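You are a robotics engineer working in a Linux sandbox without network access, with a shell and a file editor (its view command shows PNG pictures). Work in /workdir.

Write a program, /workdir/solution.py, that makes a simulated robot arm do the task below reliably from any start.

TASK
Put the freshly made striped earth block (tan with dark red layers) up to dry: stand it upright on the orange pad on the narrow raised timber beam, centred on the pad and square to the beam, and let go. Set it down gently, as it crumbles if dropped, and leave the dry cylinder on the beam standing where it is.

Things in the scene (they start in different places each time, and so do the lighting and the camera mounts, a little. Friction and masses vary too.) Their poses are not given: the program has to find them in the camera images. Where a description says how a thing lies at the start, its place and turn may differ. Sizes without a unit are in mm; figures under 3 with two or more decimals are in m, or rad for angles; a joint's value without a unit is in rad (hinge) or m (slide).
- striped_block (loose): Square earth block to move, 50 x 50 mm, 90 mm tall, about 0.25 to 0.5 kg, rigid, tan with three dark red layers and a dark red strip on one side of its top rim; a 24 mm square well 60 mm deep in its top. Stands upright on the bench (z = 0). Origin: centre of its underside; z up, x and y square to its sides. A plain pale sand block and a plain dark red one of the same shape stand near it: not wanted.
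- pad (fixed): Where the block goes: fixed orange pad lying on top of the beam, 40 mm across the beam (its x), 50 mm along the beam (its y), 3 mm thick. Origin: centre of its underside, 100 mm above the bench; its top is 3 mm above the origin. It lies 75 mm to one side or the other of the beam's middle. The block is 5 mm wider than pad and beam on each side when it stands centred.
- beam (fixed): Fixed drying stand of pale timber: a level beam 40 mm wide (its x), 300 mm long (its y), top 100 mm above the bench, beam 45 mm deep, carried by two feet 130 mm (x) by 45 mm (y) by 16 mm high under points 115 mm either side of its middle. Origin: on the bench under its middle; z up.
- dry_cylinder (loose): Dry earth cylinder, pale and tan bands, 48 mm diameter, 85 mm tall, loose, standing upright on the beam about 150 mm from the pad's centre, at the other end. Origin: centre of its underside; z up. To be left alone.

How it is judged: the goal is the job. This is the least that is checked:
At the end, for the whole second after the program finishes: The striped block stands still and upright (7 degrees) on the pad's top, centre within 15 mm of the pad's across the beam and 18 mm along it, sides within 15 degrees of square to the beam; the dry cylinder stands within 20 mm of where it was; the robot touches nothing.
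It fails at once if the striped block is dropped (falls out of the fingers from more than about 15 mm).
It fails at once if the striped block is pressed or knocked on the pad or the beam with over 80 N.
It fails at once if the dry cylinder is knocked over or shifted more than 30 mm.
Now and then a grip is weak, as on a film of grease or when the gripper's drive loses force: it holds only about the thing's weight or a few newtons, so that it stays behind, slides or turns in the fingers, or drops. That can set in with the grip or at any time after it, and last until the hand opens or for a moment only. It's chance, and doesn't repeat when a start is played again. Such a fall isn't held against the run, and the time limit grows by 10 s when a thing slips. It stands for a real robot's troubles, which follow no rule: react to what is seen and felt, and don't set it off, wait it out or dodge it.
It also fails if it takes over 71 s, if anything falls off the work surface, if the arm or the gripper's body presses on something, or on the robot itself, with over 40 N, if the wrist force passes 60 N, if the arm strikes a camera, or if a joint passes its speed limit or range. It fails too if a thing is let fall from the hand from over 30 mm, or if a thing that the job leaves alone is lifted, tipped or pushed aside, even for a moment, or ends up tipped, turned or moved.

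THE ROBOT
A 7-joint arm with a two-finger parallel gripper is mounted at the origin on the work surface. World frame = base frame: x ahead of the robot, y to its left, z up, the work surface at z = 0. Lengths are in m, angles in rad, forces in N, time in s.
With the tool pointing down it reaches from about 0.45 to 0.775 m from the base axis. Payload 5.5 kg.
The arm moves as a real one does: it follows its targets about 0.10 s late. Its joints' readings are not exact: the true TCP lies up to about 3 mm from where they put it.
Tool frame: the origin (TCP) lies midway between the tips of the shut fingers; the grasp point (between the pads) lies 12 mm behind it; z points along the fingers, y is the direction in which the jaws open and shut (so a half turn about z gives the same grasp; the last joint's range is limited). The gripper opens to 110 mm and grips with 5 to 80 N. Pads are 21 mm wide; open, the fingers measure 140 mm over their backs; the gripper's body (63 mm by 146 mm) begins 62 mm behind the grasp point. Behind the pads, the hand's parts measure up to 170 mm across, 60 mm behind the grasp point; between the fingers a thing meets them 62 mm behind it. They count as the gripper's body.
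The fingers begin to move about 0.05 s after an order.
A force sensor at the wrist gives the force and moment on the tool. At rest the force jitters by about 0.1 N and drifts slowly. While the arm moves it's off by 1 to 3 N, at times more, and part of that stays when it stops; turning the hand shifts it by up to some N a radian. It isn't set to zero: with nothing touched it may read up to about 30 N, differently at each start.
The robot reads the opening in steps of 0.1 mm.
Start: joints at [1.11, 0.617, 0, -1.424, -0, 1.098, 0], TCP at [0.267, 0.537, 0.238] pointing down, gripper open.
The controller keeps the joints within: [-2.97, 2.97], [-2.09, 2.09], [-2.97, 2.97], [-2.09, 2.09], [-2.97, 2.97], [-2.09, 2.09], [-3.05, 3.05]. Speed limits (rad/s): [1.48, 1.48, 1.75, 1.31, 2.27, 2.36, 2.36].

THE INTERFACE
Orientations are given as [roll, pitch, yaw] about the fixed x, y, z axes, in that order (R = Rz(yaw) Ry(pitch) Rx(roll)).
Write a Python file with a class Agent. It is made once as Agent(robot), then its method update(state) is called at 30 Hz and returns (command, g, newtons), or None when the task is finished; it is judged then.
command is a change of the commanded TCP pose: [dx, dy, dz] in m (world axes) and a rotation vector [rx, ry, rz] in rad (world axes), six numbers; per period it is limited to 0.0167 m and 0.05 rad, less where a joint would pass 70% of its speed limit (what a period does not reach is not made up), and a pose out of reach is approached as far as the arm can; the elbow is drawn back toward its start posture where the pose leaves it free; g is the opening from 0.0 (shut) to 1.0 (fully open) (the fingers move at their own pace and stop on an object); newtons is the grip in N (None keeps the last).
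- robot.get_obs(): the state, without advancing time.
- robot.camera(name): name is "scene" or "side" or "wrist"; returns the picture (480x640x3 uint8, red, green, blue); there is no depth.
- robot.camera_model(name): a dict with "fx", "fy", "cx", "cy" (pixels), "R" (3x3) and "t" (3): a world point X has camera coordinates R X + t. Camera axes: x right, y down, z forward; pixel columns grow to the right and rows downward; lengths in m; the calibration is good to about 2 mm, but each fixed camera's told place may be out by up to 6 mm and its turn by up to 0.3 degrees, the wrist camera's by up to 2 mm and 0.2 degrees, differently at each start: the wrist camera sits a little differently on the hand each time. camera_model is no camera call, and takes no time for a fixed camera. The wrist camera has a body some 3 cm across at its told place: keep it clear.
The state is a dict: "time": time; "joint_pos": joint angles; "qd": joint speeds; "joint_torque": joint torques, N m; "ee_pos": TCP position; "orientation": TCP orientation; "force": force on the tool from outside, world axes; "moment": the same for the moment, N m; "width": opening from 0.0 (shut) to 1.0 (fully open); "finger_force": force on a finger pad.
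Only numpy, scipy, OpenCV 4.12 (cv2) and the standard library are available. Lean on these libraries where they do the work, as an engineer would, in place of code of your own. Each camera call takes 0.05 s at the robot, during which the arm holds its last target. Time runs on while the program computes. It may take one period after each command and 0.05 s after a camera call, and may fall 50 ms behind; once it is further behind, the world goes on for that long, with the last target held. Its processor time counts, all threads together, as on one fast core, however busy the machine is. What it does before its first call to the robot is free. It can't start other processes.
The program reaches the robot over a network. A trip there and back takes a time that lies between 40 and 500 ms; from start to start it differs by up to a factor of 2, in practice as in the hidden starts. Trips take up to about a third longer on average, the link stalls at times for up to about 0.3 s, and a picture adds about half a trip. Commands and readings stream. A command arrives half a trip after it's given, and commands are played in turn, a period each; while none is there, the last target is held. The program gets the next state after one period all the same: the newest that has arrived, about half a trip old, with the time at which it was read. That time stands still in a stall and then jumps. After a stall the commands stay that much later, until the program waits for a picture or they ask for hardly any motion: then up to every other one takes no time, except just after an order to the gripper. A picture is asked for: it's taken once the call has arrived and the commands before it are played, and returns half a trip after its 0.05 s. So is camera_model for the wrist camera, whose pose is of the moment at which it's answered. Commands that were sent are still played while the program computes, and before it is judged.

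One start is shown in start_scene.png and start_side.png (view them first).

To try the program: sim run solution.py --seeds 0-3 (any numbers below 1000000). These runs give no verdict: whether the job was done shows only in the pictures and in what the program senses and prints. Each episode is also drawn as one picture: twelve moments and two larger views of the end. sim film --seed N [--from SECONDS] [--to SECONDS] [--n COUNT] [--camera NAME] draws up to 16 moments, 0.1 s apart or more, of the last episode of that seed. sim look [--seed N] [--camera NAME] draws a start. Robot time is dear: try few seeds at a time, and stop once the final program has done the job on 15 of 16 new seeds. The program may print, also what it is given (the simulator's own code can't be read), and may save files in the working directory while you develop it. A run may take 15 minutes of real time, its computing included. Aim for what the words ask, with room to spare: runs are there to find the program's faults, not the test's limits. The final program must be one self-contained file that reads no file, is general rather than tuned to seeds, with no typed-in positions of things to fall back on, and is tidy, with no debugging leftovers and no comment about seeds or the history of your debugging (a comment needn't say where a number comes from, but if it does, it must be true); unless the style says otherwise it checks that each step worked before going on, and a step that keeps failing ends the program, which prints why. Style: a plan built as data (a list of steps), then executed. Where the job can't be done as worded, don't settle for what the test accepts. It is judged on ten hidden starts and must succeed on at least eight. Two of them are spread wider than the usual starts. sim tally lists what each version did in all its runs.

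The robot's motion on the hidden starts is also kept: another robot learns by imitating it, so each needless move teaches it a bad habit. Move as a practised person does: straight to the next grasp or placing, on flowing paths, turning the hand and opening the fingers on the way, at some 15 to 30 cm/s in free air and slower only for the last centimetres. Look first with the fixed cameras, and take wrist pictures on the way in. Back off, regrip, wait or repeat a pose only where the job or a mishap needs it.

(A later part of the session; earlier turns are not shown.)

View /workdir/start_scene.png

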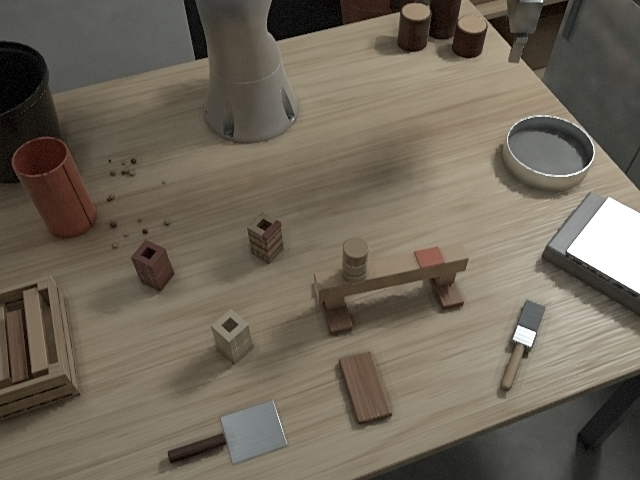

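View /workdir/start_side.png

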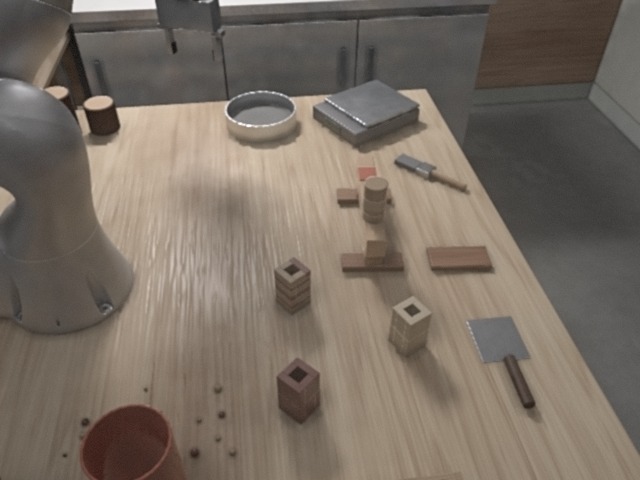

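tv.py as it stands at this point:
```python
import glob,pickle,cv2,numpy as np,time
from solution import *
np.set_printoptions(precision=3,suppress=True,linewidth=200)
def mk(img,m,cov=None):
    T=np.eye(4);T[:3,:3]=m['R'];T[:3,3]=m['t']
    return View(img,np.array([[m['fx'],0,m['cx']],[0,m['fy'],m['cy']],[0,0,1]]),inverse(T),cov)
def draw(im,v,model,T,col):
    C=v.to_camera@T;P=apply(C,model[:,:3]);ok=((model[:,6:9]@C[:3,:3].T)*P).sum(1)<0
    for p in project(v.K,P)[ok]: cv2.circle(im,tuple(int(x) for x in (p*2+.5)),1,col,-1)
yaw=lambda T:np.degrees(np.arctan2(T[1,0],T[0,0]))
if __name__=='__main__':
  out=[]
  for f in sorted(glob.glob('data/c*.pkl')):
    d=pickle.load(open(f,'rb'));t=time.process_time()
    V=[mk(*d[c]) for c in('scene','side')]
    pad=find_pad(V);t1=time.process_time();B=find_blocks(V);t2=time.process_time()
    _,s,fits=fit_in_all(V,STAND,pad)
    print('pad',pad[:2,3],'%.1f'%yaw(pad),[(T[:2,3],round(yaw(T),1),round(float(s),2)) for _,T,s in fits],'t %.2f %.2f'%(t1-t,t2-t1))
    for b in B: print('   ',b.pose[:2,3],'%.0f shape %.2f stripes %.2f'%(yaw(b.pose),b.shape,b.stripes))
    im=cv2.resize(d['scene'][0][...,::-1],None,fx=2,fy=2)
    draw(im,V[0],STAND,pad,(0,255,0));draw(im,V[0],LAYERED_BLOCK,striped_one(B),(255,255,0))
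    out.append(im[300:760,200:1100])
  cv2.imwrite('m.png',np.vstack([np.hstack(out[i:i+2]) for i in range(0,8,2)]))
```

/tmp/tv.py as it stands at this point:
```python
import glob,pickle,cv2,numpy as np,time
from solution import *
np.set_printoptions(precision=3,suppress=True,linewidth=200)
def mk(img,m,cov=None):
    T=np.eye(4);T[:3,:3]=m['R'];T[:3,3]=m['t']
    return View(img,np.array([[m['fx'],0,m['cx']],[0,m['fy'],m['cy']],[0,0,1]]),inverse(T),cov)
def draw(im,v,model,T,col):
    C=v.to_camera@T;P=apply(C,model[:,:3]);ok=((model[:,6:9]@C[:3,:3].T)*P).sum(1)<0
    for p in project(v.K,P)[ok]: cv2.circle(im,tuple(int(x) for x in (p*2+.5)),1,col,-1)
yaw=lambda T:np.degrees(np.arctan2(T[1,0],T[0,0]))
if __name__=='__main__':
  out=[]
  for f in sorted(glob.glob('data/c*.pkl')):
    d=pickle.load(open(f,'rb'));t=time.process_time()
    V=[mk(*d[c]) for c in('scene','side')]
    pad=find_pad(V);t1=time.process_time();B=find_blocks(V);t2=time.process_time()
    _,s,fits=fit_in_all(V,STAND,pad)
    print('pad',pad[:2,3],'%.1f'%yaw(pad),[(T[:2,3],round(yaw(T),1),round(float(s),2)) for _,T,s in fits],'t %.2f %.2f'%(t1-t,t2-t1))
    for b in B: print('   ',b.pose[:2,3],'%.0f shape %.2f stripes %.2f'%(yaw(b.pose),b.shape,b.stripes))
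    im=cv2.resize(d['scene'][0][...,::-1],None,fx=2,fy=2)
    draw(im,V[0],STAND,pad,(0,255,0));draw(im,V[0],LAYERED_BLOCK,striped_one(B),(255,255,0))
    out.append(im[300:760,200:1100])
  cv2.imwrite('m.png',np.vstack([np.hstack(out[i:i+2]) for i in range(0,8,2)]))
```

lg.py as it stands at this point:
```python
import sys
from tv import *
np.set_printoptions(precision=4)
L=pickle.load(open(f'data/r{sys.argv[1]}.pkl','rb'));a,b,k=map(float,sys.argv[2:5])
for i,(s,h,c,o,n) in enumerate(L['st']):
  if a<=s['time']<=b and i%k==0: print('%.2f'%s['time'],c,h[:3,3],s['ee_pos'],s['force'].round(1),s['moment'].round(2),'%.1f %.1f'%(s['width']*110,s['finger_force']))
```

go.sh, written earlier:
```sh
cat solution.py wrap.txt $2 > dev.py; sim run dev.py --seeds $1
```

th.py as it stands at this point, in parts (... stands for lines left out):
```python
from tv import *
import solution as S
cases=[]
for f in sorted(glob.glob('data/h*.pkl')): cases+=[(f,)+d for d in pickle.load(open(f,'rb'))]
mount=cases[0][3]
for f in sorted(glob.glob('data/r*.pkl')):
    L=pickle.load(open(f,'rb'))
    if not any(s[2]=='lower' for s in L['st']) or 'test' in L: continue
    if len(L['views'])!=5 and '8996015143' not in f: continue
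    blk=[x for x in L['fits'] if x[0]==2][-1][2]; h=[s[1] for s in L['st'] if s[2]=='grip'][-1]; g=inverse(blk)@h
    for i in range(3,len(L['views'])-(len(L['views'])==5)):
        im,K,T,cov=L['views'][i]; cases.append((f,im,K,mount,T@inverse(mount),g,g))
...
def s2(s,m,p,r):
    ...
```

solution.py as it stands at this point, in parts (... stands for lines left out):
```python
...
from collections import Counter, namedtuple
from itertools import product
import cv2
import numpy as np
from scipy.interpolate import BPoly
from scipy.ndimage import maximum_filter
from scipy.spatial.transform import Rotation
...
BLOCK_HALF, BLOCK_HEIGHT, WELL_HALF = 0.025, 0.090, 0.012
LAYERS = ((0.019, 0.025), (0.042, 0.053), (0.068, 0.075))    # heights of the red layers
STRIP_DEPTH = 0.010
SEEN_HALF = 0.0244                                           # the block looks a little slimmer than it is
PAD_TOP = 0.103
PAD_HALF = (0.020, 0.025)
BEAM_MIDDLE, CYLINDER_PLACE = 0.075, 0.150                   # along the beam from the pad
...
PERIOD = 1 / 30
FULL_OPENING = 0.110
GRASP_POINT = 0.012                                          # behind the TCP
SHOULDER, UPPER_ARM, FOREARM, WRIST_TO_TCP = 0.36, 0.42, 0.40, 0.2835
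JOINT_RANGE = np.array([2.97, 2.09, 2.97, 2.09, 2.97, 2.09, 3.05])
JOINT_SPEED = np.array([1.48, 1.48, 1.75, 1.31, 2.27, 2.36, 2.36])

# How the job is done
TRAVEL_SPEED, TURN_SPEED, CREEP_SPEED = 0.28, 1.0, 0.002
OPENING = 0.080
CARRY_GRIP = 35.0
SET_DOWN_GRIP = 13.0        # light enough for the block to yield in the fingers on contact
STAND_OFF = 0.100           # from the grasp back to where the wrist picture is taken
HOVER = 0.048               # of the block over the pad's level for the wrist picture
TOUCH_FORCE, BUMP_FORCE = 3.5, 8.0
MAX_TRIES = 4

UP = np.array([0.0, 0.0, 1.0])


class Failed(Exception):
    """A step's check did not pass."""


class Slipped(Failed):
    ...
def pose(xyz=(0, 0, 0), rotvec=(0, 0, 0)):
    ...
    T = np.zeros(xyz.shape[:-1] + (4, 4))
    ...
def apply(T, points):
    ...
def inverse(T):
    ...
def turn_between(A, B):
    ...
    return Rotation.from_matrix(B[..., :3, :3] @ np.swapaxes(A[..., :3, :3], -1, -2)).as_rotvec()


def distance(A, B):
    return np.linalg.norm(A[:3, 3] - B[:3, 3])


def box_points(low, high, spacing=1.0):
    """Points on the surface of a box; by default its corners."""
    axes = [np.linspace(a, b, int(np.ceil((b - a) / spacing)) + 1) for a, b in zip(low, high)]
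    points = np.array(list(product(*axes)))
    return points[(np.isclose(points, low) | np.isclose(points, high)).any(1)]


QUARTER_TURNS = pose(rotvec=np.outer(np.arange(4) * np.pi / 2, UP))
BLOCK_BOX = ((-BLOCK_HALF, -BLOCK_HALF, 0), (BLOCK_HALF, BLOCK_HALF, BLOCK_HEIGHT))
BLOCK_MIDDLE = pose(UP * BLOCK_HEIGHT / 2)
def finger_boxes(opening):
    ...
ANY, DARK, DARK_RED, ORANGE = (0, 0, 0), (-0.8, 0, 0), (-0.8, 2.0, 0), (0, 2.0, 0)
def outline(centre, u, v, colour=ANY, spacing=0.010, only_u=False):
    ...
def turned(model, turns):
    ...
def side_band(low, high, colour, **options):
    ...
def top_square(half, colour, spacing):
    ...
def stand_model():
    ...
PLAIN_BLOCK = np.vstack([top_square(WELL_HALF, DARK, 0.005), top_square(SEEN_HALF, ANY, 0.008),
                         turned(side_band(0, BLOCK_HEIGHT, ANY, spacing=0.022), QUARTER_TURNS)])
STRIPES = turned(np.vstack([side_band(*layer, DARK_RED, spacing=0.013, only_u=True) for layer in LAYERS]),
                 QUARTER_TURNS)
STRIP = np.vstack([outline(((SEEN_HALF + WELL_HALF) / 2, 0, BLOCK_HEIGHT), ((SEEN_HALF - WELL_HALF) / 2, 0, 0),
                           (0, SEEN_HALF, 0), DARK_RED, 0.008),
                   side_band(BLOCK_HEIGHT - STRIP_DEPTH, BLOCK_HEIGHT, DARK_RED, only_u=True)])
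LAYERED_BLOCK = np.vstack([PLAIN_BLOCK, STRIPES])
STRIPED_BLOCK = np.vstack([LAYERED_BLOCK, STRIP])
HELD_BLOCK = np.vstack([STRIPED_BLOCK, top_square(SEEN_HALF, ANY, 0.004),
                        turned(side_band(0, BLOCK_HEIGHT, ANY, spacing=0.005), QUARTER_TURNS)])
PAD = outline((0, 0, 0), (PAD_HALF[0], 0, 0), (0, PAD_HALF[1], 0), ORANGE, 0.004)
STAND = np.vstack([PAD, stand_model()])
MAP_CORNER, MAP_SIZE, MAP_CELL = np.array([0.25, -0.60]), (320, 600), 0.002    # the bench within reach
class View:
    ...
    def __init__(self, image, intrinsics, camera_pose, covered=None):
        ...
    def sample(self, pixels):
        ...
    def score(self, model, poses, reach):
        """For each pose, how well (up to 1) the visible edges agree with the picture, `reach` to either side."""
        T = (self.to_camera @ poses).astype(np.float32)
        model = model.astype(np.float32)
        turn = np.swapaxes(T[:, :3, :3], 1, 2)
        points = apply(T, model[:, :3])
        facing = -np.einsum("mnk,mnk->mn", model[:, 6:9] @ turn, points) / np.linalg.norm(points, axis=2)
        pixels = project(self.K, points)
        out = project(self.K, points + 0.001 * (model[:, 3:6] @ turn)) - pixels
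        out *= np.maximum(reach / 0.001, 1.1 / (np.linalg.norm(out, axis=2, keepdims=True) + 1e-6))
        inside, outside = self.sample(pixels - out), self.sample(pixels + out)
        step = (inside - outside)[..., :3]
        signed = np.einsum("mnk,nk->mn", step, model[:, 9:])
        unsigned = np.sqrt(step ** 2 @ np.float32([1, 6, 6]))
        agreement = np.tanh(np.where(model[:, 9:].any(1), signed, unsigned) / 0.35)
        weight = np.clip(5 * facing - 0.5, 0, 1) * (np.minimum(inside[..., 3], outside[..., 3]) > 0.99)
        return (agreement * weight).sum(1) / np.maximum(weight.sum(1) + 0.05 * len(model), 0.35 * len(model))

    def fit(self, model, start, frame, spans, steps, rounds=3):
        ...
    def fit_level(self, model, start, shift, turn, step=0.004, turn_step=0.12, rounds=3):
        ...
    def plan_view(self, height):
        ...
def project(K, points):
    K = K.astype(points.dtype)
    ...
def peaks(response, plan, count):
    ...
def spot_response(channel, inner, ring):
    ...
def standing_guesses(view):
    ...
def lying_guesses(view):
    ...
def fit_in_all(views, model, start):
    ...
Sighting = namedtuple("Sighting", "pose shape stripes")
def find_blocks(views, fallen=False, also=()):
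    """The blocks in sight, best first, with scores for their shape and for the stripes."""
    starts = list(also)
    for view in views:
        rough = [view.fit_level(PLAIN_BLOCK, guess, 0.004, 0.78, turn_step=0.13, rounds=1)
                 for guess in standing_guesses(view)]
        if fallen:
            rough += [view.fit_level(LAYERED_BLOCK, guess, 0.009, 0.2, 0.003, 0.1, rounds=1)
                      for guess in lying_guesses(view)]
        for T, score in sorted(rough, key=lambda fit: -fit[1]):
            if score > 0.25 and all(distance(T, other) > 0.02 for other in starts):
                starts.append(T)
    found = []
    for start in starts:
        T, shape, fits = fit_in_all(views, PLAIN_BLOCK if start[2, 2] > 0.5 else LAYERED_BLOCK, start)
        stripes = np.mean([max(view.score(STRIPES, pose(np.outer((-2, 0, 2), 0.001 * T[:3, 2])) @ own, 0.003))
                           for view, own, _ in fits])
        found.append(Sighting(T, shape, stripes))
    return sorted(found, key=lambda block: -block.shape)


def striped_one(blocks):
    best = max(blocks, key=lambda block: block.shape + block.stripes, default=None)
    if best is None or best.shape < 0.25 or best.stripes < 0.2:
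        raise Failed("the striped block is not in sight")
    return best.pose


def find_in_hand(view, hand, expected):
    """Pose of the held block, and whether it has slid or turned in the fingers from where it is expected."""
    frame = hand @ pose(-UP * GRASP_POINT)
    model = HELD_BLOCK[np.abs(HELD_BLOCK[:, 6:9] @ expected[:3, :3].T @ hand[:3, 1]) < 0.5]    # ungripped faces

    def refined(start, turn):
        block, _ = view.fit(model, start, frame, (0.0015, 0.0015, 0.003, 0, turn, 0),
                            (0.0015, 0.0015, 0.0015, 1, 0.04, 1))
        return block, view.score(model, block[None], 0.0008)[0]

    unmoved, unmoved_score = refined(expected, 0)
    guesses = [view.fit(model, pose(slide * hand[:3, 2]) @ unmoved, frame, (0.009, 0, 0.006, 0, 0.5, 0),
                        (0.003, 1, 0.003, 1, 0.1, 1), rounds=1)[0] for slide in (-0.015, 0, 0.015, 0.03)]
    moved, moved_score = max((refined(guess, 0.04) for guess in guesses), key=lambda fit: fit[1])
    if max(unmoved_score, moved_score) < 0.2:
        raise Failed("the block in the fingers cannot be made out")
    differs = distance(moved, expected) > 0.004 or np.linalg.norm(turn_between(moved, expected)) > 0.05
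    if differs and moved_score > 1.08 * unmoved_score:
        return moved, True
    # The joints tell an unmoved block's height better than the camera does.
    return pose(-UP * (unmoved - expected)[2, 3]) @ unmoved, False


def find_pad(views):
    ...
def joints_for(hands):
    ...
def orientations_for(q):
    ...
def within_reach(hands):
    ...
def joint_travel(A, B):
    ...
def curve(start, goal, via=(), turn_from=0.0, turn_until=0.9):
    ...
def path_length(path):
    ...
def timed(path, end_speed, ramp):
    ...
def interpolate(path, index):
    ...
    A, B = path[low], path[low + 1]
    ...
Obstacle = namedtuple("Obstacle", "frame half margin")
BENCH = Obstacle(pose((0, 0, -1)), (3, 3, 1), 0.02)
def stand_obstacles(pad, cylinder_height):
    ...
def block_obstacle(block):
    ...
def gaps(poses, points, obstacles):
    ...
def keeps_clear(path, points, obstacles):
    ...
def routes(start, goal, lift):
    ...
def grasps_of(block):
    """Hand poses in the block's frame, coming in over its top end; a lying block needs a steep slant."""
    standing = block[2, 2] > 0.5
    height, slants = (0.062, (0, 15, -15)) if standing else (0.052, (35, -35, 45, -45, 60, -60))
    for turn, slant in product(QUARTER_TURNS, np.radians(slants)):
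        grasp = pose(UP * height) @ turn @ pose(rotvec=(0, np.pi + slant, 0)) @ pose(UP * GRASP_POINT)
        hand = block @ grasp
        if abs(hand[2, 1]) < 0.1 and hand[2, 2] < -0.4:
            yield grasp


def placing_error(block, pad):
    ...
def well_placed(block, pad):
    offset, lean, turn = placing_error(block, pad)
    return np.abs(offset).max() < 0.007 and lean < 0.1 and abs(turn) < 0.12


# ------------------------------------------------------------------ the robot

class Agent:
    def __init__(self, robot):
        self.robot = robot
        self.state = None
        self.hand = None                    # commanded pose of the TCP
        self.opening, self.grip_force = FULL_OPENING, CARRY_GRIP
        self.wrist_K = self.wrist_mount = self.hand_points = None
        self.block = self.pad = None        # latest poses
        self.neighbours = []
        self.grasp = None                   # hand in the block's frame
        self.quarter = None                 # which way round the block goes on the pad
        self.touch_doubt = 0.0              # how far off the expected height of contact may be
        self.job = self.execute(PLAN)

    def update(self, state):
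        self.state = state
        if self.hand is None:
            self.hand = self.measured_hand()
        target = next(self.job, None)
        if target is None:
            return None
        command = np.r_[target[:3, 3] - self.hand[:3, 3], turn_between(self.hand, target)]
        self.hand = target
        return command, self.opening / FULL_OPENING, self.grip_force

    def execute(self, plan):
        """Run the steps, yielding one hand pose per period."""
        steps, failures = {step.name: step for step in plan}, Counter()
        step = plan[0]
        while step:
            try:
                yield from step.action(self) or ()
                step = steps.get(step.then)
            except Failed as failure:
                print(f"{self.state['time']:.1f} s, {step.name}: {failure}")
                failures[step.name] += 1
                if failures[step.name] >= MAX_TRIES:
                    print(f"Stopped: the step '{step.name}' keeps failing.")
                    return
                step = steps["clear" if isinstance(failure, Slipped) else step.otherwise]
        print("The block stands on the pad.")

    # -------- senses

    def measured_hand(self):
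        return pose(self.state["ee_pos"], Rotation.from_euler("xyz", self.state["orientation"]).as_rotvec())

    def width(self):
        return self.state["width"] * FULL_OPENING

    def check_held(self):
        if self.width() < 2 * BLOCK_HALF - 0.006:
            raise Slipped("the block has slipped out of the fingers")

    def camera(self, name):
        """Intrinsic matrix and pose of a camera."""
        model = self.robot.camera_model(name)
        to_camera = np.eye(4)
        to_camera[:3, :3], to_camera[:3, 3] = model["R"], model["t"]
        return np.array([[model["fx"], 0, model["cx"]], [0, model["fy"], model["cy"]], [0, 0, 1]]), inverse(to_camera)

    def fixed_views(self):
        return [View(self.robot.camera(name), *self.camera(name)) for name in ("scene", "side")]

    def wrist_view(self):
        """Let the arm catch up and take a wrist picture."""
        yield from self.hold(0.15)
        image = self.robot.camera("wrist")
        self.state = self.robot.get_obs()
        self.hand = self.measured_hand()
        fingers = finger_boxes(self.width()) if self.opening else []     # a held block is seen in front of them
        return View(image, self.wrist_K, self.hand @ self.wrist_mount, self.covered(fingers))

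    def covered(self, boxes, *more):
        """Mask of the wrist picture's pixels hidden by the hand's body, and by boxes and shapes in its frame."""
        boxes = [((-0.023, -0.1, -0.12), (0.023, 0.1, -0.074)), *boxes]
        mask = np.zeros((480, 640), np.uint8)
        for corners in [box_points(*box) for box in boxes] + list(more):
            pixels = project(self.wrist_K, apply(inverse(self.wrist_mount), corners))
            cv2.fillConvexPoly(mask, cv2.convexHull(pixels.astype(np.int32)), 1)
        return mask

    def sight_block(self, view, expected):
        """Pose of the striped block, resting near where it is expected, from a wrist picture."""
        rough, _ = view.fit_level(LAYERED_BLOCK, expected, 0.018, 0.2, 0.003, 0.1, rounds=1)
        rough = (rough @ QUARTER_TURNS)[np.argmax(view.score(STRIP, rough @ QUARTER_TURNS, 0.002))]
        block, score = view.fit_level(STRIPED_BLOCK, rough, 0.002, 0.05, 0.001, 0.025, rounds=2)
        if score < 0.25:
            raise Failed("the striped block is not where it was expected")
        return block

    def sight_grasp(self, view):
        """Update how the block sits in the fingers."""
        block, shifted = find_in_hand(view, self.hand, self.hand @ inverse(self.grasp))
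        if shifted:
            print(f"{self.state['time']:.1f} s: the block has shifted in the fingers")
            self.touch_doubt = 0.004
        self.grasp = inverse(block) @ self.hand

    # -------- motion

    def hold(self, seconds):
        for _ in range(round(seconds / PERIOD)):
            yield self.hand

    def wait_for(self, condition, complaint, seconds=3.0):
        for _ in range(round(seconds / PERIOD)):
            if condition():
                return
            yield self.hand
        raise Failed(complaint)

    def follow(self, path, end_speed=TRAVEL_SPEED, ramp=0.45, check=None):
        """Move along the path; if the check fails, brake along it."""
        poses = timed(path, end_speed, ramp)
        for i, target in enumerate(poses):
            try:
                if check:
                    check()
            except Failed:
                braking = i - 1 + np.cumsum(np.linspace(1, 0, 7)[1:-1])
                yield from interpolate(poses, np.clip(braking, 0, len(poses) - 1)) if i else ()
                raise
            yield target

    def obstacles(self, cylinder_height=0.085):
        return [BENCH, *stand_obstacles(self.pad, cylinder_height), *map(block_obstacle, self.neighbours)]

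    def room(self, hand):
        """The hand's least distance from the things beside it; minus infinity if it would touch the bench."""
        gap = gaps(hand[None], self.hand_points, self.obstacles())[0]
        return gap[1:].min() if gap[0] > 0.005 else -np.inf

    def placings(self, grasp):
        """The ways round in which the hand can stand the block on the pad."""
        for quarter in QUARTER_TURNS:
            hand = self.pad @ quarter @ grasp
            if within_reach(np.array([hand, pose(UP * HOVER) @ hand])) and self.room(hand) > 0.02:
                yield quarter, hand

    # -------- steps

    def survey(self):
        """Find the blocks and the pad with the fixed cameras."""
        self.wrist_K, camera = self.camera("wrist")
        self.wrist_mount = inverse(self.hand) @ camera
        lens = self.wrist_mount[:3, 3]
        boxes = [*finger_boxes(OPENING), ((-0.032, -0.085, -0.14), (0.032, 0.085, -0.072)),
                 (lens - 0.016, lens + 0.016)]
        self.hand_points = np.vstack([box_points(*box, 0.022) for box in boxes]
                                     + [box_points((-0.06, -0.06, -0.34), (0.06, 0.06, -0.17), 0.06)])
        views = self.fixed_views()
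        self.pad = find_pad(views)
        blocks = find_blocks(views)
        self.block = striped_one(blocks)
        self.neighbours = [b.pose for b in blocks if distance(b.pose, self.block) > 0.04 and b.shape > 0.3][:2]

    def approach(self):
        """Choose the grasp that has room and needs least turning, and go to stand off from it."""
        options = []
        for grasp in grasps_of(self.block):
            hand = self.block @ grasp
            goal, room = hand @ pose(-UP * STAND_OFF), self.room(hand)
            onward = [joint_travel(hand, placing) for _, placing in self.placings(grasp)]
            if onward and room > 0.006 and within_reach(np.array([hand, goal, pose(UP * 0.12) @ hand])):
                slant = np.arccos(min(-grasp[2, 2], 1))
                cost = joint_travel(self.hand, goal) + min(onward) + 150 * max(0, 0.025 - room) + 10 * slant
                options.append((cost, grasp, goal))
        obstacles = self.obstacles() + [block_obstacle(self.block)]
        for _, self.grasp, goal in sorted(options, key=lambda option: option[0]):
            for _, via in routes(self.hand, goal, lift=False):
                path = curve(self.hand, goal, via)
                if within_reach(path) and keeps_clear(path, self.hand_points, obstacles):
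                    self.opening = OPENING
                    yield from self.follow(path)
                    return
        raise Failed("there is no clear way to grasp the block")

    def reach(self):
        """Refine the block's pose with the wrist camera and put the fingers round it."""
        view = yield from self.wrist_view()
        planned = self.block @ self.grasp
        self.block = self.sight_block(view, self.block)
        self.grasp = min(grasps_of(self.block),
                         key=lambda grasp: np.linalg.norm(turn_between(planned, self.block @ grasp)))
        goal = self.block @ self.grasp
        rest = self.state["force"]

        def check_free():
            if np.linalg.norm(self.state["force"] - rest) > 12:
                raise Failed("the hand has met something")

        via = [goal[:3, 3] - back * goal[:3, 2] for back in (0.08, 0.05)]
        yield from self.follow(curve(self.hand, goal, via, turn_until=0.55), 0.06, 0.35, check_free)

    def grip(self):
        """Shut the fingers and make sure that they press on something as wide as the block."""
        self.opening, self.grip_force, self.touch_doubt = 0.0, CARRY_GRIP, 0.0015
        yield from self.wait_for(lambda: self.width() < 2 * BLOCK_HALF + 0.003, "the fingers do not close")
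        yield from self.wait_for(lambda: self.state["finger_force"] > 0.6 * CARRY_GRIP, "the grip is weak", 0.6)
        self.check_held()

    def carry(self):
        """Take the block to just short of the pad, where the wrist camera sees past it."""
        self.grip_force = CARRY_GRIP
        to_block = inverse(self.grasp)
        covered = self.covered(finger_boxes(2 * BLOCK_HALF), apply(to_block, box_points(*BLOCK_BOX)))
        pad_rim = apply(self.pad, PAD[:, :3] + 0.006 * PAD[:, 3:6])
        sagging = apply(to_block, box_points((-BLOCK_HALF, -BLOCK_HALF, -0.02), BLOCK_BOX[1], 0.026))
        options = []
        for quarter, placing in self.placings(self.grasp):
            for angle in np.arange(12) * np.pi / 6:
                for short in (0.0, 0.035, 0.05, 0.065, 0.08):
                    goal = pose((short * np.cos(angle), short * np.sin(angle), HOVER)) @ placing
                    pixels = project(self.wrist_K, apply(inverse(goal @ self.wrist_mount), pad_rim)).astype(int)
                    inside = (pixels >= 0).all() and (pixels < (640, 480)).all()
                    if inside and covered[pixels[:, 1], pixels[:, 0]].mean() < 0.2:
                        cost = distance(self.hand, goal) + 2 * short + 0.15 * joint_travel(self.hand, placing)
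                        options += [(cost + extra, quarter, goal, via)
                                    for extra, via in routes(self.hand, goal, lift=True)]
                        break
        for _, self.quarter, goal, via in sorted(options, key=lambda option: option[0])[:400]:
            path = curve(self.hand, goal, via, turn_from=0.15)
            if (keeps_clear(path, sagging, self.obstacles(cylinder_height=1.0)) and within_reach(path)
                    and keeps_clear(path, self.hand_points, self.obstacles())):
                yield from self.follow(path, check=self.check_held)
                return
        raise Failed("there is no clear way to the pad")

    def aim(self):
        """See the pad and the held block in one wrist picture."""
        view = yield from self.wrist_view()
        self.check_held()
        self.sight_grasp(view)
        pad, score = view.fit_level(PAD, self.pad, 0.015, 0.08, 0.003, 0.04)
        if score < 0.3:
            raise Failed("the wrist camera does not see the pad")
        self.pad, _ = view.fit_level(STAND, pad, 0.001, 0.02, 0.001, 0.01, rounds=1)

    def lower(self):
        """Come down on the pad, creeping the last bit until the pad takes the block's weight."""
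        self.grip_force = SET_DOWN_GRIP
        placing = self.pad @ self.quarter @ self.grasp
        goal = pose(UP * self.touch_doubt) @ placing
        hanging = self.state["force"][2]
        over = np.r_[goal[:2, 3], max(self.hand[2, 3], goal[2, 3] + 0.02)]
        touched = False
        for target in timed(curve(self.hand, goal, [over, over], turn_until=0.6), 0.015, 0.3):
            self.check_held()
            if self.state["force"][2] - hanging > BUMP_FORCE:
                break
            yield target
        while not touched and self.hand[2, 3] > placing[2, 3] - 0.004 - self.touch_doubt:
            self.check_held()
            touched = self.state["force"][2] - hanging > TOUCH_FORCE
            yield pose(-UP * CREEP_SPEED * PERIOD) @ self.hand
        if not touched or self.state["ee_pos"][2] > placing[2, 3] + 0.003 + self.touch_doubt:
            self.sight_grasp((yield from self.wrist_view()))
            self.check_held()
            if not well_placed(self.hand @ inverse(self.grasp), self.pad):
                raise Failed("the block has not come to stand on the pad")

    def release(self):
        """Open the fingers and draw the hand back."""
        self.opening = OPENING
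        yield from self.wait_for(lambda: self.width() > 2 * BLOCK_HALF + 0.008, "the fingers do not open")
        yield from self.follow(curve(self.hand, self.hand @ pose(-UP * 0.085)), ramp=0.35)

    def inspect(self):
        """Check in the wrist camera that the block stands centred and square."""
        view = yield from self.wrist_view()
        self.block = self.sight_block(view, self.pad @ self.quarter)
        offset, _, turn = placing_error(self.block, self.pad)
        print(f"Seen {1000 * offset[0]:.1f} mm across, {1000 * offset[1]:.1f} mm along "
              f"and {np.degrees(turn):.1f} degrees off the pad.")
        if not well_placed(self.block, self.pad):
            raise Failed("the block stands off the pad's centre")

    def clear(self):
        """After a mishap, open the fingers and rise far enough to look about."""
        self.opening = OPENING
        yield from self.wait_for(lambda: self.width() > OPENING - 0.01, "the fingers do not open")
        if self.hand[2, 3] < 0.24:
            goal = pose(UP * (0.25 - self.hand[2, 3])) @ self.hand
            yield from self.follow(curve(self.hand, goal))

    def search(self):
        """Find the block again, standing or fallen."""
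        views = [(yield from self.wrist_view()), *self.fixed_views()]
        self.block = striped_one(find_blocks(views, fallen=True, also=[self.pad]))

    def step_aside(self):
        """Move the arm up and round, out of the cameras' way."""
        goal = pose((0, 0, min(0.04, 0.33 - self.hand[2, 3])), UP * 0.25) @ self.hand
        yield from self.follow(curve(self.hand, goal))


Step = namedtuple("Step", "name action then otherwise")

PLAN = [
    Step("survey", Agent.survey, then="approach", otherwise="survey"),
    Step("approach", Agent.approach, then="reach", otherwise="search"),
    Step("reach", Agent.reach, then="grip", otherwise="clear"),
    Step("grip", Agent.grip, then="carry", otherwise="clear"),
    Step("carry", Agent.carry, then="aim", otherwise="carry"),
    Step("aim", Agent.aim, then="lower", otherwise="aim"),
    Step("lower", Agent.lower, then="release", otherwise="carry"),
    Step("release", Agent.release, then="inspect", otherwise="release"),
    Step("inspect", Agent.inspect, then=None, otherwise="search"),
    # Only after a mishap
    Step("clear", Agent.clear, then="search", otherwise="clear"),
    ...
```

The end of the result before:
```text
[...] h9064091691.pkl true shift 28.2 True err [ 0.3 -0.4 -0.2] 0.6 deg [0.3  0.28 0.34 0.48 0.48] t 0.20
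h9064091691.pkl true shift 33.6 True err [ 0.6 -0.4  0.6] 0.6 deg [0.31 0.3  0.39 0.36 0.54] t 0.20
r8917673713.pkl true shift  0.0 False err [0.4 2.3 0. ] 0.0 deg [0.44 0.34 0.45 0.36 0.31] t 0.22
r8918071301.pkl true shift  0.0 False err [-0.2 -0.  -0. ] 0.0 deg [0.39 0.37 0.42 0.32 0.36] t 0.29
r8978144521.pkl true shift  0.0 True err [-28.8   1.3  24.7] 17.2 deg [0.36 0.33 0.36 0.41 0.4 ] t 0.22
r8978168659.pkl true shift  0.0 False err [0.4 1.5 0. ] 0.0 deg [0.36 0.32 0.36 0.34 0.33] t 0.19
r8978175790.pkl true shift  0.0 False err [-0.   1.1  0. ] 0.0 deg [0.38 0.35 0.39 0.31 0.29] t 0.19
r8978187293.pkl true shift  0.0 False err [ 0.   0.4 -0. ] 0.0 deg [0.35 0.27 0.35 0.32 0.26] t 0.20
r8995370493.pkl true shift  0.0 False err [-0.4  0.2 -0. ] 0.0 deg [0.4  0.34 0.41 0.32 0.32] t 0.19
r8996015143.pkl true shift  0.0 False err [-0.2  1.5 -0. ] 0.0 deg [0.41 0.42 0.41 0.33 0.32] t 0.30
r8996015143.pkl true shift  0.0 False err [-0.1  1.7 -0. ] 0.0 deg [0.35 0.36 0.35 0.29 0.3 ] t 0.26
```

```bash
cd /workdir; sed -i 's/0.35 \* len(model)/0.5 * len(model)/; s/1.08 \* unmoved_score/1.15 * unmoved_score/' solution.py; OMP_NUM_THREADS=1 python tv.py | sed 's/np.float64//g'; cat > ct.py <<'E'
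from tv import *
import sys
for f in sys.argv[1:] or sorted(glob.glob('data/r*.pkl')):
    L=pickle.load(open(f,'rb'));S=[s for s in L['st'] if s[2] in('lower','release')]
    if not any(s[2]=='release' for s in S): continue
    f0=S[0][0]['force'][2];F=np.array([s[0]['force'][2]-f0 for s in S]);Z=np.array([s[0]['ee_pos'][2] for s in S])
    i=np.argmax(F>4);G=[s[0] for s in L['st'] if s[2] in('reach','grip','carry')]
    print(f,'contact z %.1f'%(1000*(Z[i]-.153)),'cmd end %.1f'%(1000*(min(s[1][2,3] for s in S)-.153)),'peak %.0f'%F.max(),'noise before %.1f'%F[:max(i-4,1)].max(),'grip peak %.0f'%max(np.linalg.norm(s['force']-G[0]['force']) for s in G))
E
python ct.py
```

```text
pad [0.655 0.181] 22.8 [(array([0.656, 0.185]), (23.7), 0.52), (array([0.652, 0.175]), (22.0), 0.42)] t 0.20 0.12
    [ 0.608 -0.228] -20 shape 0.78 stripes -0.02
    [ 0.558 -0.099] -7 shape 0.65 stripes 0.30
    [ 0.474 -0.318] -29 shape 0.49 stripes -0.01
    [0.603 0.522] 41 shape 0.29 stripes 0.04
pad [0.645 0.203] 155.0 [(array([0.643, 0.21 ]), (155.0), 0.4), (array([0.646, 0.196]), (155.0), 0.4)] t 0.19 0.12
    [ 0.452 -0.325] 24 shape 0.70 stripes -0.02
    [ 0.47  -0.192] 36 shape 0.62 stripes 0.31
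    [ 0.607 -0.22 ] -21 shape 0.59 stripes -0.01
    [0.832 0.242] 25 shape 0.24 stripes 0.00
    [ 0.641 -0.407] -24 shape 0.20 stripes 0.00
pad [0.428 0.039] -23.1 [(array([0.426, 0.043]), (-23.1), 0.42), (array([0.429, 0.032]), (-20.5), 0.32)] t 0.16 0.12
    [ 0.653 -0.261] 1 shape 0.72 stripes 0.26
    [ 0.486 -0.294] 43 shape 0.71 stripes -0.03
    [ 0.482 -0.14 ] -12 shape 0.66 stripes -0.02
    [ 0.607 -0.574] 34 shape 0.25 stripes -0.00
    [ 0.282 -0.439] 6 shape 0.24 stripes -0.01
    [0.438 0.121] 4 shape 0.20 stripes 0.01
pad [0.577 0.205] 3.9 [(array([0.577, 0.208]), (3.1), 0.44), (array([0.575, 0.19 ]), (3.9), 0.27)] t 0.18 0.12
    [ 0.617 -0.212] -21 shape 0.82 stripes -0.04
    [ 0.529 -0.255] -2 shape 0.73 stripes 0.32
    [ 0.501 -0.142] 27 shape 0.60 stripes -0.02
    [0.874 0.236] 19 shape 0.32 stripes 0.01
    [0.805 0.163] -12 shape 0.21 stripes 0.00
    [ 0.454 -0.583] 31 shape 0.20 stripes 0.00
pad [0.562 0.209] 157.3 [(array([0.563, 0.213]), (156.4), 0.44), (array([0.562, 0.199]), (159.0), 0.24)] t 0.15 0.12
    [ 0.481 -0.305] 5 shape 0.76 stripes -0.01
    [ 0.615 -0.209] -8 shape 0.64 stripes -0.01
    [ 0.529 -0.188] 11 shape 0.63 stripes 0.22
    [ 0.448 -0.588] 7 shape 0.21 stripes 0.02
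    [ 0.792 -0.418] 43 shape 0.18 stripes 0.00
pad [0.547 0.165] -12.2 [(array([0.547, 0.163]), (-11.3), 0.45), (array([0.548, 0.168]), (-13.1), 0.4)] t 0.16 0.15
    [ 0.468 -0.145] 30 shape 0.74 stripes -0.09
    [ 0.534 -0.26 ] 38 shape 0.61 stripes 0.25
    [ 0.456 -0.307] 17 shape 0.59 stripes 0.02
    [0.629 0.285] 33 shape 0.27 stripes 0.01
    [0.605 0.223] -16 shape 0.27 stripes 0.00
    [ 0.766 -0.124] -37 shape 0.20 stripes 0.00
    [ 0.45  -0.586] 30 shape 0.19 stripes -0.00
pad [0.432 0.07 ] -7.0 [(array([0.432, 0.061]), (-6.1), 0.43), (array([0.43 , 0.067]), (-8.7), 0.35)] t 0.16 0.12
    [ 0.46  -0.344] -26 shape 0.80 stripes -0.04
    [ 0.707 -0.133] -8 shape 0.60 stripes 0.25
    [ 0.493 -0.103] 32 shape 0.59 stripes -0.03
    [0.402 0.134] 8 shape 0.25 stripes 0.03
    [0.87  0.266] 21 shape 0.25 stripes 0.00
    [0.814 0.199] -15 shape 0.19 stripes -0.00
pad [0.622 0.225] 165.3 [(array([0.623, 0.227]), (165.3), 0.38), (array([0.62 , 0.222]), (166.1), 0.26)] t 0.17 0.12
    [ 0.641 -0.202] 5 shape 0.69 stripes -0.03
    [ 0.457 -0.036] -28 shape 0.68 stripes 0.28
    [ 0.467 -0.28 ] 15 shape 0.61 stripes -0.00
    [0.561 0.149] -26 shape 0.23 stripes -0.01
pad [0.484 0.318] -164.5 [(array([0.489, 0.323]), (-164.5), 0.39), (array([0.476, 0.312]), (-165.3), 0.29)] t 0.20 0.13
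    [ 0.476 -0.357] -5 shape 0.77 stripes -0.03
    [ 0.514 -0.014] -9 shape 0.63 stripes 0.24
    [ 0.603 -0.222] -11 shape 0.57 stripes -0.01
    [0.859 0.23 ] 28 shape 0.28 stripes 0.01
    [0.7   0.202] -9 shape 0.16 stripes 0.00
    [0.778 0.163] -14 shape 0.16 stripes -0.01
pad [0.468 0.34 ] -165.5 [(array([0.47 , 0.339]), (-165.5), 0.42), (array([0.465, 0.34 ]), (-165.5), 0.33)] t 0.15 0.10
    [ 0.412 -0.171] 15 shape 0.70 stripes -0.02
    [ 0.651 -0.205] 43 shape 0.64 stripes 0.20
    [ 0.479 -0.315] -19 shape 0.54 stripes -0.01
    [0.888 0.212] -47 shape 0.29 stripes 0.00
data/r8917673713.pkl contact z 46.0 cmd end -1.3 peak 26 noise before 1.7 grip peak 6
data/r8918071301.pkl contact z -0.1 cmd end -1.2 peak 23 noise before 3.9 grip peak 7
data/r8978144521.pkl contact z 0.2 cmd end -0.9 peak 22 noise before 3.0 grip peak 7
data/r8978168659.pkl contact z 43.7 cmd end -1.1 peak 26 noise before 0.9 grip peak 8
data/r8978175790.pkl contact z 0.6 cmd end -0.5 peak 30 noise before 2.9 grip peak 12
data/r8978187293.pkl contact z 0.1 cmd end -0.8 peak 19 noise before 2.4 grip peak 12
data/r8995370493.pkl contact z 0.5 cmd end -0.4 peak 28 noise before 1.8 grip peak 10
Traceback (most recent call last):
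  File "/workdir/tv.py", line 21, in <module>
    draw(im,V[0],STAND,pad,(0,255,0));draw(im,V[0],LAYERED_BLOCK,striped_one(B),(255,255,0))
                                                                 ~~~~~~~~~~~^^^
  File "/workdir/solution.py", line 316, in striped_one
    raise Failed("the striped block is not in sight")
solution.Failed: the striped block is not in sight
```

```bash
cd /workdir; python - <<'E'
s=open('solution.py').read()
def rep(a,b,n=1):
    global s
    assert s.count(a)==n,a
    s=s.replace(a,b)
rep('''    best = max(blocks, key=lambda block: block.shape + block.stripes, default=None)
    if best is None or best.shape < 0.25 or best.stripes < 0.2:
        raise Failed("the striped block is not in sight")
    return best.pose
''','''    striped = [block for block in blocks if block.shape > 0.25 and block.stripes > 0.1]
    if not striped:
        raise Failed("the striped block is not in sight")
    return max(striped, key=lambda block: block.shape + block.stripes).pose
''')
rep("TRAVEL_SPEED, TURN_SPEED, CREEP_SPEED = 0.28, 1.0, 0.002","TRAVEL_SPEED, TURN_SPEED, CREEP_SPEED = 0.28, 1.0, 0.006")
rep("SET_DOWN_GRIP = 13.0 ","SET_DOWN_GRIP = 11.0 ")
rep("3.5, 8.0","3.5, 10.0")
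a=s.index("    def lower(self):");b=s.index("    def release(self):")
s=s[:a]+'''    def lower(self):
        """Come down on the pad, creeping the last bit until the pad takes the block's weight."""
        self.grip_force = SET_DOWN_GRIP
        placing = self.pad @ self.quarter @ self.grasp
        goal = pose(UP * self.touch_doubt) @ placing
        lowest = min(placing[2, 3], (self.pad @ self.first_grasp)[2, 3]) - 0.004 - self.touch_doubt
        hanging = self.state["force"][2]

        def early():
            return self.state["ee_pos"][2] > goal[2, 3] + 0.003

        def touching():
            self.check_held()
            return self.state["force"][2] - hanging > (BUMP_FORCE if early() else TOUCH_FORCE)

        over = np.r_[goal[:2, 3], max(self.hand[2, 3], goal[2, 3] + 0.02)]
        for target in timed(curve(self.hand, goal, [over, over], turn_until=0.6), 0.012, 0.35):
            if touching():
                break
            yield target
        for _ in range(round(12 / PERIOD)):
            height = self.hand[2, 3]
            if touching() or height < lowest:
                break
            # The arm is stiff and its readings are late: lead them only a little, to bound the force.
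            lead = min(0.0006 + 0.25 * (goal[2, 3] - height), 0.003)
            drop = np.clip(height - self.state["ee_pos"][2] + lead, 0, CREEP_SPEED * PERIOD)
            yield pose(-UP * drop) @ self.hand
        if early() or not touching():
            self.sight_grasp((yield from self.wrist_view()))
            self.check_held()
            if not well_placed(self.hand @ inverse(self.grasp), self.pad):
                raise Failed("the block has not come to stand on the pad")

'''+s[b:]
rep('''        self.opening, self.grip_force, self.touch_doubt = 0.0, CARRY_GRIP, 0.0015
''','''        self.opening, self.grip_force, self.first_grasp = 0.0, CARRY_GRIP, self.grasp
        self.touch_doubt = 0.0004 if standing(self.block) else 0.003
''')
rep('''"the grip is weak", 0.6)
        self.check_held()
''','''"the grip is weak", 0.8)
        self.check_held()
''')
rep('''        yield from self.wait_for(lambda: self.state["finger_force"] > 0.6 * CARRY_GRIP, "the grip is weak", 0.8)
''','''        yield from self.wait_for(lambda: self.check_held() or self.state["finger_force"] > 0.6 * CARRY_GRIP,
                                 "the grip is weak", 0.8)
''')
rep("self.touch_doubt = 0.004","self.touch_doubt = 0.003")
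rep("        self.grasp = None                   # hand in the block's frame\n","        self.grasp = None                   # hand in the block's frame\n        self.first_grasp = None             # the same when the fingers shut\n")
rep('''    standing = block[2, 2] > 0.5
    height, slants = (0.062, (0, 15, -15)) if standing else''','''    height, slants = (0.062, (0, 15, -15)) if standing(block) else''')
rep("PLAIN_BLOCK if start[2, 2] > 0.5 else","PLAIN_BLOCK if standing(start) else")
rep('''def box_points(''','''def standing(block):
    return block[2, 2] > 0.5


def box_points(''')
rep('''        """Open the fingers and draw the hand back."""
        self.opening = OPENING
        yield from self.wait_for(lambda: self.width() > 2 * BLOCK_HALF + 0.008, "the fingers do not open")
''','''        """Open the fingers and draw the hand back."""
        yield from self.open_fingers()
''')
rep('''        self.opening = OPENING
        yield from self.wait_for(lambda: self.width() > OPENING - 0.01, "the fingers do not open")
''','''        yield from self.open_fingers()
''')
rep('''    def clear(self):''','''    def open_fingers(self):
        self.opening = OPENING
        yield from self.wait_for(lambda: self.width() > 2 * BLOCK_HALF + 0.008, "the fingers do not open")

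    def clear(self):''')
rep('''then="carry", otherwise="clear"),''','''then="carry", otherwise="reopen"),''')
rep('''    Step("clear",''','''    Step("reopen", Agent.open_fingers, then="grip", otherwise="reopen"),
    Step("clear",''')
rep('''also=[self.pad]))
''','''also=[self.pad]))
        if well_placed(self.block, self.pad):
            return DONE
''')
rep('''                yield from step.action(self) or ()
                step = steps.get(step.then)
''','''                outcome = yield from step.action(self) or ()
                step = None if DONE in (outcome, step.then) else steps[step.then]
''')
rep("then=None,","then=DONE,")
rep("MAX_TRIES = 4\n",'MAX_TRIES = 4\nDONE = "done"\n')
open('solution.py','w').write(s)
w=open('wrap.txt').read().replace("try: yield from st.action(a) or ()","try: return (yield from st.action(a) or ())")
open('wrap.txt','w').write(w)
E
cat > inj2.txt <<'E'

def topple(a):
    LOG['test']=1
    rng=np.random.default_rng(int(a.block[0,3]*1e5)); opts=[]
    for q in QUARTER_TURNS:
        B=a.block@q; d=B[:3,0]
        pts=np.array([[x,y,.045] for x in (-.06,.03,.06,.09,.125) for y in (-.025,.025)])
        g=gaps(B[None],pts,a.obstacles())[0,1:].min()
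        opts.append((min(g,.04)+rng.uniform(0,.01),B))
    B=max(opts,key=lambda o:o[0])[1]; d=B[:3,0]; print('push',d)
    H=min([B@q@pose((0,0,0),(0,np.pi,0)) for q in QUARTER_TURNS[::2]],key=lambda h:joint_travel(a.hand,h))
    at=lambda s,z: pose(d*s+UP*z)@H
    a.opening=0.02
    yield from a.follow(curve(a.hand,at(-.052,.24)))
    yield from a.follow(curve(a.hand,at(-.052,.078)))
    yield from a.follow(curve(a.hand,at(.022,.078)),.03)
    a.opening=0.0
PLAN[0]=PLAN[0]._replace(then='topple');PLAN.append(Step('topple',topple,'clear',None))
E
sh go.sh 0-2 inj2.txt
```

```text
seed 0: ran (24.47 s, 2.26 s of it while the program computed)
  peaks (forces smoothed over 0.04 s; joint_speed as a share of its limit): {'wrist_N': 12.94, 'joint_speed': 0.5}
  printed:
    log 9238412847
    push [-0.5834  0.8122  0.    ]
    Seen 0.1 mm across, 0.3 mm along and 0.4 degrees off the pad.
    The block stands on the pad.
    survey@0.0 clear@7.0 search@8.7 approach@9.4 reach@13.3 [0.40, 0.48] grip@15.0 carry@15.6 aim@18.0 [0.64, 0.51, 0.64, 0.42, 0.47, 0.54, 0.64, 0.41, 0.46, 0.87, 0.60] lower@18.7 release@21.0 inspect@22.2 [0.41, 0.48]
    block [0.6501 0.2053 0.103 ] pad [0.6504 0.2055]
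seed 1: ran (24.16 s, 1.59 s of it while the program computed)
  peaks (forces smoothed over 0.04 s; joint_speed as a share of its limit): {'wrist_N': 10.1, 'joint_speed': 0.44}
  printed:
    log 9238412892
    push [ 0.9953 -0.0971  0.    ]
    Seen 0.0 mm across, -0.0 mm along and 0.7 degrees off the pad.
    The block stands on the pad.
    survey@0.0 clear@6.8 search@8.6 approach@9.5 reach@12.9 [0.35, 0.43] grip@14.7 carry@15.4 aim@17.0 [0.61, 0.51, 0.62, 0.50, 0.37, 0.56, 0.61, 0.55, 0.40, 0.87, 0.60] lower@17.9 release@20.3 inspect@21.6 [0.37, 0.43]
    block [0.6489 0.1903 0.103 ] pad [0.6489 0.1903]
seed 2: ran (25.35 s, 2.02 s of it while the program computed)
  peaks (forces smoothed over 0.04 s; joint_speed as a share of its limit): {'wrist_N': 24.92, 'joint_speed': 0.5}
  printed:
    log 9238418442
    push [-0.015   0.9999  0.    ]
    Seen -0.6 mm across, 1.4 mm along and -0.7 degrees off the pad.
    The block stands on the pad.
    survey@0.0 clear@8.1 search@9.8 approach@10.6 reach@14.3 [0.40, 0.48] grip@16.0 carry@16.6 aim@18.6 [0.65, 0.54, 0.67, 0.63, 0.46, 0.63, 0.66, 0.67, 0.46, 0.89, 0.59] lower@19.4 [0.61, 0.55, 0.61, 0.60, 0.40, 0.58, 0.64, 0.67, 0.37] release@21.7 inspect@23.0 [0.45, 0.49]
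    block [0.4251 0.0392 0.103 ] pad [0.4251 0.0377]
seed 0 drawn, picture: /workdir/pics/film_27_0.png
seed 1 drawn, picture: /workdir/pics/film_27_1.png
seed 2 drawn, picture: /workdir/pics/film_27_2.png
3 run
```

View /workdir/pics/film_27_2.png

```bash
cd /workdir; python lg.py 9238418442 19.3 22.3 3;python lg.py 9238412892 18.5 21 3; python ct.py data/r92384*
```

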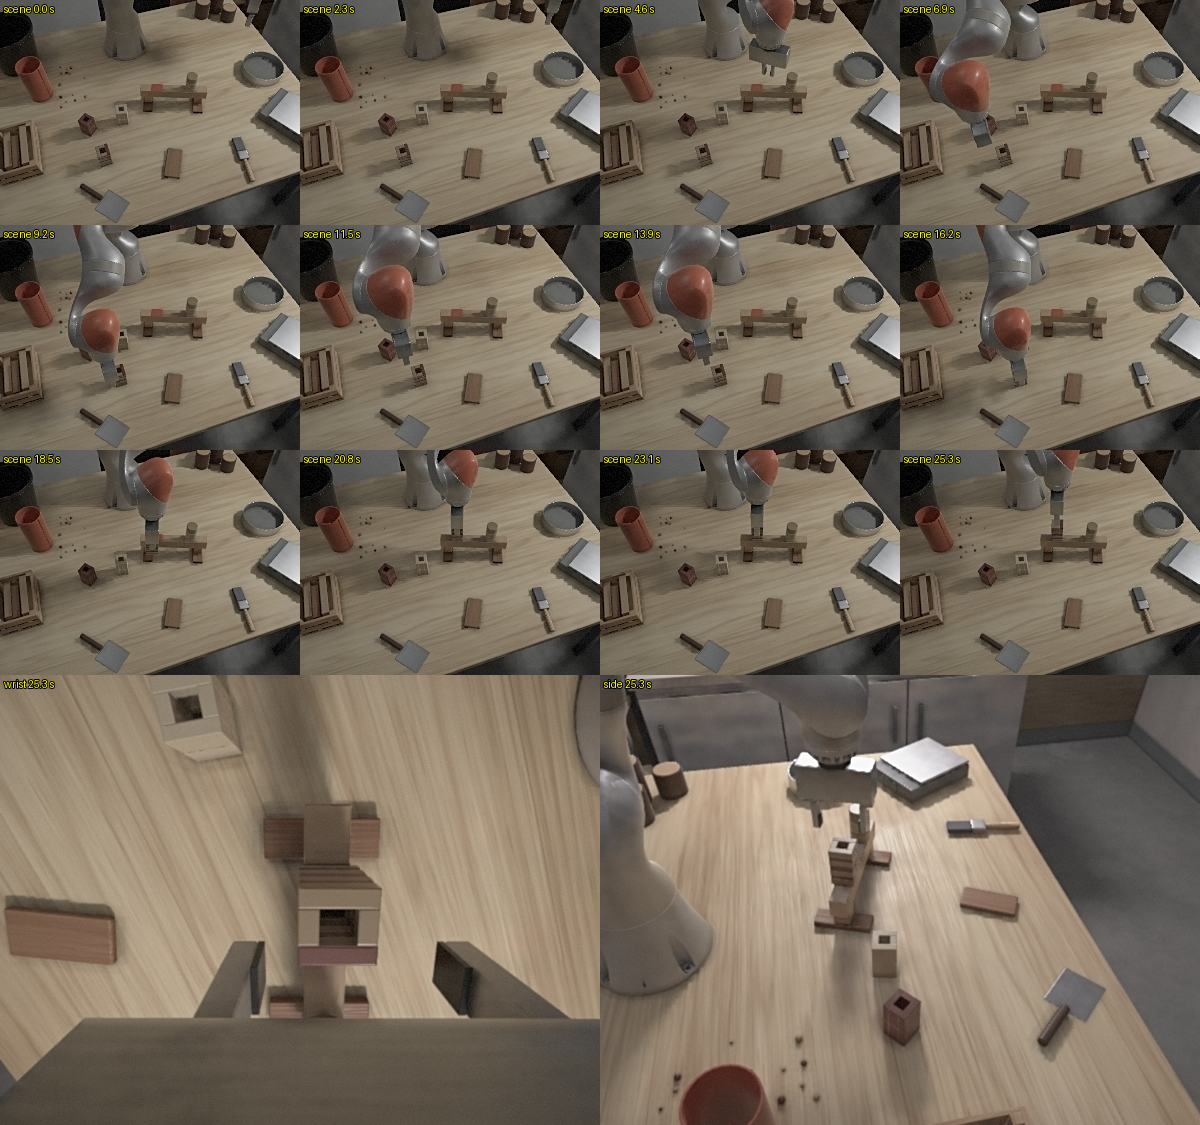

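```text
19.70 lower [0.4517 0.0812 0.2009] [0.4521 0.0818 0.2009] [ -1.3  -1.5 -11.4] [ 0.08  0.09 -0.04] 49.6 35.0
19.80 lower [0.4469 0.0736 0.2009] [0.4521 0.0818 0.2009] [ -1.3  -1.5 -11.3] [ 0.09  0.09 -0.02] 49.6 35.0
19.89 lower [0.435  0.055  0.1999] [0.4521 0.0818 0.2009] [ -1.4  -1.5 -11.4] [ 0.08  0.1  -0.03] 49.6 35.0
20.00 lower [0.4259 0.0407 0.1873] [0.4521 0.0818 0.2009] [ -1.2  -1.5 -11.3] [ 0.08  0.09 -0.03] 49.6 35.0
20.09 lower [0.4249 0.0392 0.1734] [0.4521 0.0818 0.2009] [ -1.   -1.5 -11.5] [ 0.08  0.03 -0.03] 49.7 11.0
20.20 lower [0.4248 0.0391 0.1648] [0.4519 0.0814 0.2009] [ -0.7  -0.3 -11.3] [ 0.15  0.05 -0.03] 49.7 11.0
20.30 lower [0.4248 0.039  0.1594] [0.4492 0.0773 0.2009] [  0.6   1.2 -11.2] [ 0.31 -0.06 -0.03] 49.7 11.0
20.40 lower [0.4248 0.039  0.1561] [0.4408 0.0638 0.2003] [ 0.8  0.5 -9.7] [ 0.21 -0.   -0.02] 49.7 11.0
20.50 lower [0.4248 0.039  0.1542] [0.4305 0.0472 0.1934] [-3.8 -4.2 -9.4] [-0.23  0.27 -0.03] 49.7 11.0
20.60 lower [0.4248 0.039  0.1535] [0.426  0.0407 0.18  ] [ -1.8  -1.9 -12.2] [-0.02  0.17 -0.03] 49.7 11.0
20.70 lower [0.4248 0.039  0.1534] [0.425  0.0394 0.1693] [ -1.   -0.7 -12.6] [ 0.06  0.11 -0.03] 49.7 11.0
20.80 lower [0.4248 0.039  0.1534] [0.4248 0.0391 0.1624] [ -1.5  -1.2 -11.7] [ 0.08  0.09 -0.03] 49.7 11.0
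20.90 lower [0.4248 0.039  0.1534] [0.4248 0.0391 0.1579] [-2.1  0.6  4.1] [ 0.59  0.14 -0.04] 49.7 11.0
21.00 lower [0.4248 0.039  0.1534] [0.4251 0.0392 0.1557] [-3.9 -0.3 14.6] [ 0.37  0.81 -0.07] 49.8 11.0
21.91 release [0.4252 0.0391 0.1539] [0.4252 0.0391 0.1539] [-4.9 -1.4 17.1] [ 0.16  1.   -0.08] 49.8 11.0
22.01 release [0.4252 0.0391 0.1539] [0.4252 0.0391 0.1539] [-4.8 -1.4 17.2] [ 0.16  1.   -0.08] 49.8 11.0
22.11 release [0.4252 0.0391 0.1539] [0.4252 0.0391 0.1539] [-5.  -1.3 17.1] [ 0.16  1.   -0.08] 49.8 11.0
22.21 release [0.4252 0.0391 0.1539] [0.4252 0.0391 0.1539] [-4.8 -1.4 17.2] [ 0.16  1.   -0.08] 49.8 11.0
18.53 lower [0.6503 0.1865 0.1862] [0.6549 0.1308 0.2009] [-0.3 -5.4 -4.9] [-0.01 -0.04  0.08] 49.6 35.0
18.63 lower [0.6501 0.1882 0.1728] [0.6549 0.1308 0.2009] [-0.3 -5.3 -5. ] [-0.01 -0.04  0.09] 49.6 35.0
18.73 lower [0.6501 0.1884 0.1645] [0.6549 0.131  0.2009] [-0.3 -6.4 -5. ] [-0.06 -0.04  0.09] 49.7 11.0
18.83 lower [0.6501 0.1884 0.1593] [0.6547 0.1344 0.2009] [-0.3 -8.1 -4.7] [-0.23 -0.05  0.09] 49.7 11.0
18.93 lower [0.6501 0.1884 0.1561] [0.6536 0.1481 0.2007] [ 0.2 -8.7 -4.1] [-0.23 -0.05  0.09] 49.7 11.0
19.03 lower [0.6501 0.1884 0.1542] [0.652  0.1703 0.1977] [-1.  -2.5 -1.3] [ 0.2  -0.03  0.09] 49.7 11.0
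19.12 lower [0.6501 0.1884 0.1535] [0.6507 0.1838 0.187 ] [-1.  -3.2 -5.6] [ 0.25 -0.01  0.09] 49.7 11.0
19.23 lower [0.6501 0.1884 0.1534] [0.6501 0.1877 0.1735] [ 0.4 -5.3 -6. ] [ 0.04 -0.03  0.09] 49.7 11.0
19.33 lower [0.6501 0.1884 0.1534] [0.65   0.1882 0.165 ] [-0.4 -5.6 -5.6] [-0.   -0.03  0.09] 49.7 11.0
19.43 lower [0.6501 0.1884 0.1534] [0.6501 0.1883 0.1596] [-0.2 -5.4 -5.4] [-0.01 -0.04  0.1 ] 49.7 11.0
19.53 lower [0.6501 0.1884 0.1534] [0.6501 0.1884 0.1563] [-0.2 -5.7 -5.3] [-0.01 -0.04  0.09] 49.7 11.0
19.63 lower [0.6501 0.1884 0.1534] [0.6501 0.1884 0.1544] [-0.4 -5.5 -5.2] [-0.01 -0.04  0.09] 49.7 11.0
19.73 lower [0.6501 0.1884 0.153 ] [0.6501 0.1884 0.1536] [-0.4 -5.5 -5. ] [-0.01 -0.03  0.09] 49.7 11.0
19.83 lower [0.6501 0.1884 0.1527] [0.6501 0.1884 0.1534] [-0.3 -5.4 -5.1] [-0.02 -0.03  0.09] 49.7 11.0
19.93 lower [0.6501 0.1884 0.1526] [0.6501 0.1884 0.1534] [-0.4 -5.4 -4.8] [-0.01 -0.04  0.09] 49.7 11.0
20.03 lower [0.6501 0.1884 0.1526] [0.6501 0.1884 0.1534] [-0.4 -5.4 -4.9] [-0.01 -0.04  0.09] 49.7 11.0
20.13 lower [0.6501 0.1884 0.1526] [0.6501 0.1884 0.1534] [-0.4 -5.5 -4.8] [-0.01 -0.04  0.09] 49.7 11.0
20.23 lower [0.6501 0.1884 0.1526] [0.6501 0.1884 0.1534] [-0.3 -5.2 -4.6] [-0.01 -0.04  0.09] 49.7 11.0
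20.33 release [0.6501 0.1884 0.1524] [0.6501 0.1884 0.1531] [-1.  -5.8  0.2] [0.02 0.16 0.11] 49.7 11.0
20.43 release [0.6501 0.1884 0.1524] [0.6502 0.1884 0.153 ] [-2.1 -6.1  3.9] [-0.03  0.42  0.12] 49.7 11.0
20.53 release [0.6501 0.1884 0.1524] [0.6502 0.1884 0.153 ] [-2.4 -6.3  4.7] [-0.03  0.47  0.12] 49.7 11.0
20.63 release [0.6501 0.1884 0.1524] [0.6502 0.1884 0.153 ] [-2.3 -6.3  5. ] [-0.03  0.49  0.13] 49.7 11.0
20.73 release [0.6501 0.1884 0.1524] [0.6502 0.1884 0.153 ] [-2.4 -6.4  5. ] [-0.03  0.49  0.12] 49.7 11.0
20.83 release [0.6501 0.1884 0.1524] [0.6503 0.1884 0.153 ] [-2.9 -6.8  7.5] [-0.05  0.61  0.13] 49.7 11.0
20.93 release [0.6501 0.1884 0.1525] [0.6502 0.1884 0.1526] [-0.4 -5.6 -2.5] [-0.01 -0.02  0.09] 63.9 0.0
data/r9238412847.pkl contact z -0.2 cmd end -1.1 peak 18 noise before 4.0 grip peak 7
data/r9238412892.pkl contact z 0.1 cmd end -0.6 peak 14 noise before 3.8 grip peak 11
data/r9238418442.pkl contact z 4.9 cmd end 0.4 peak 28 noise before 3.7 grip peak 9
```

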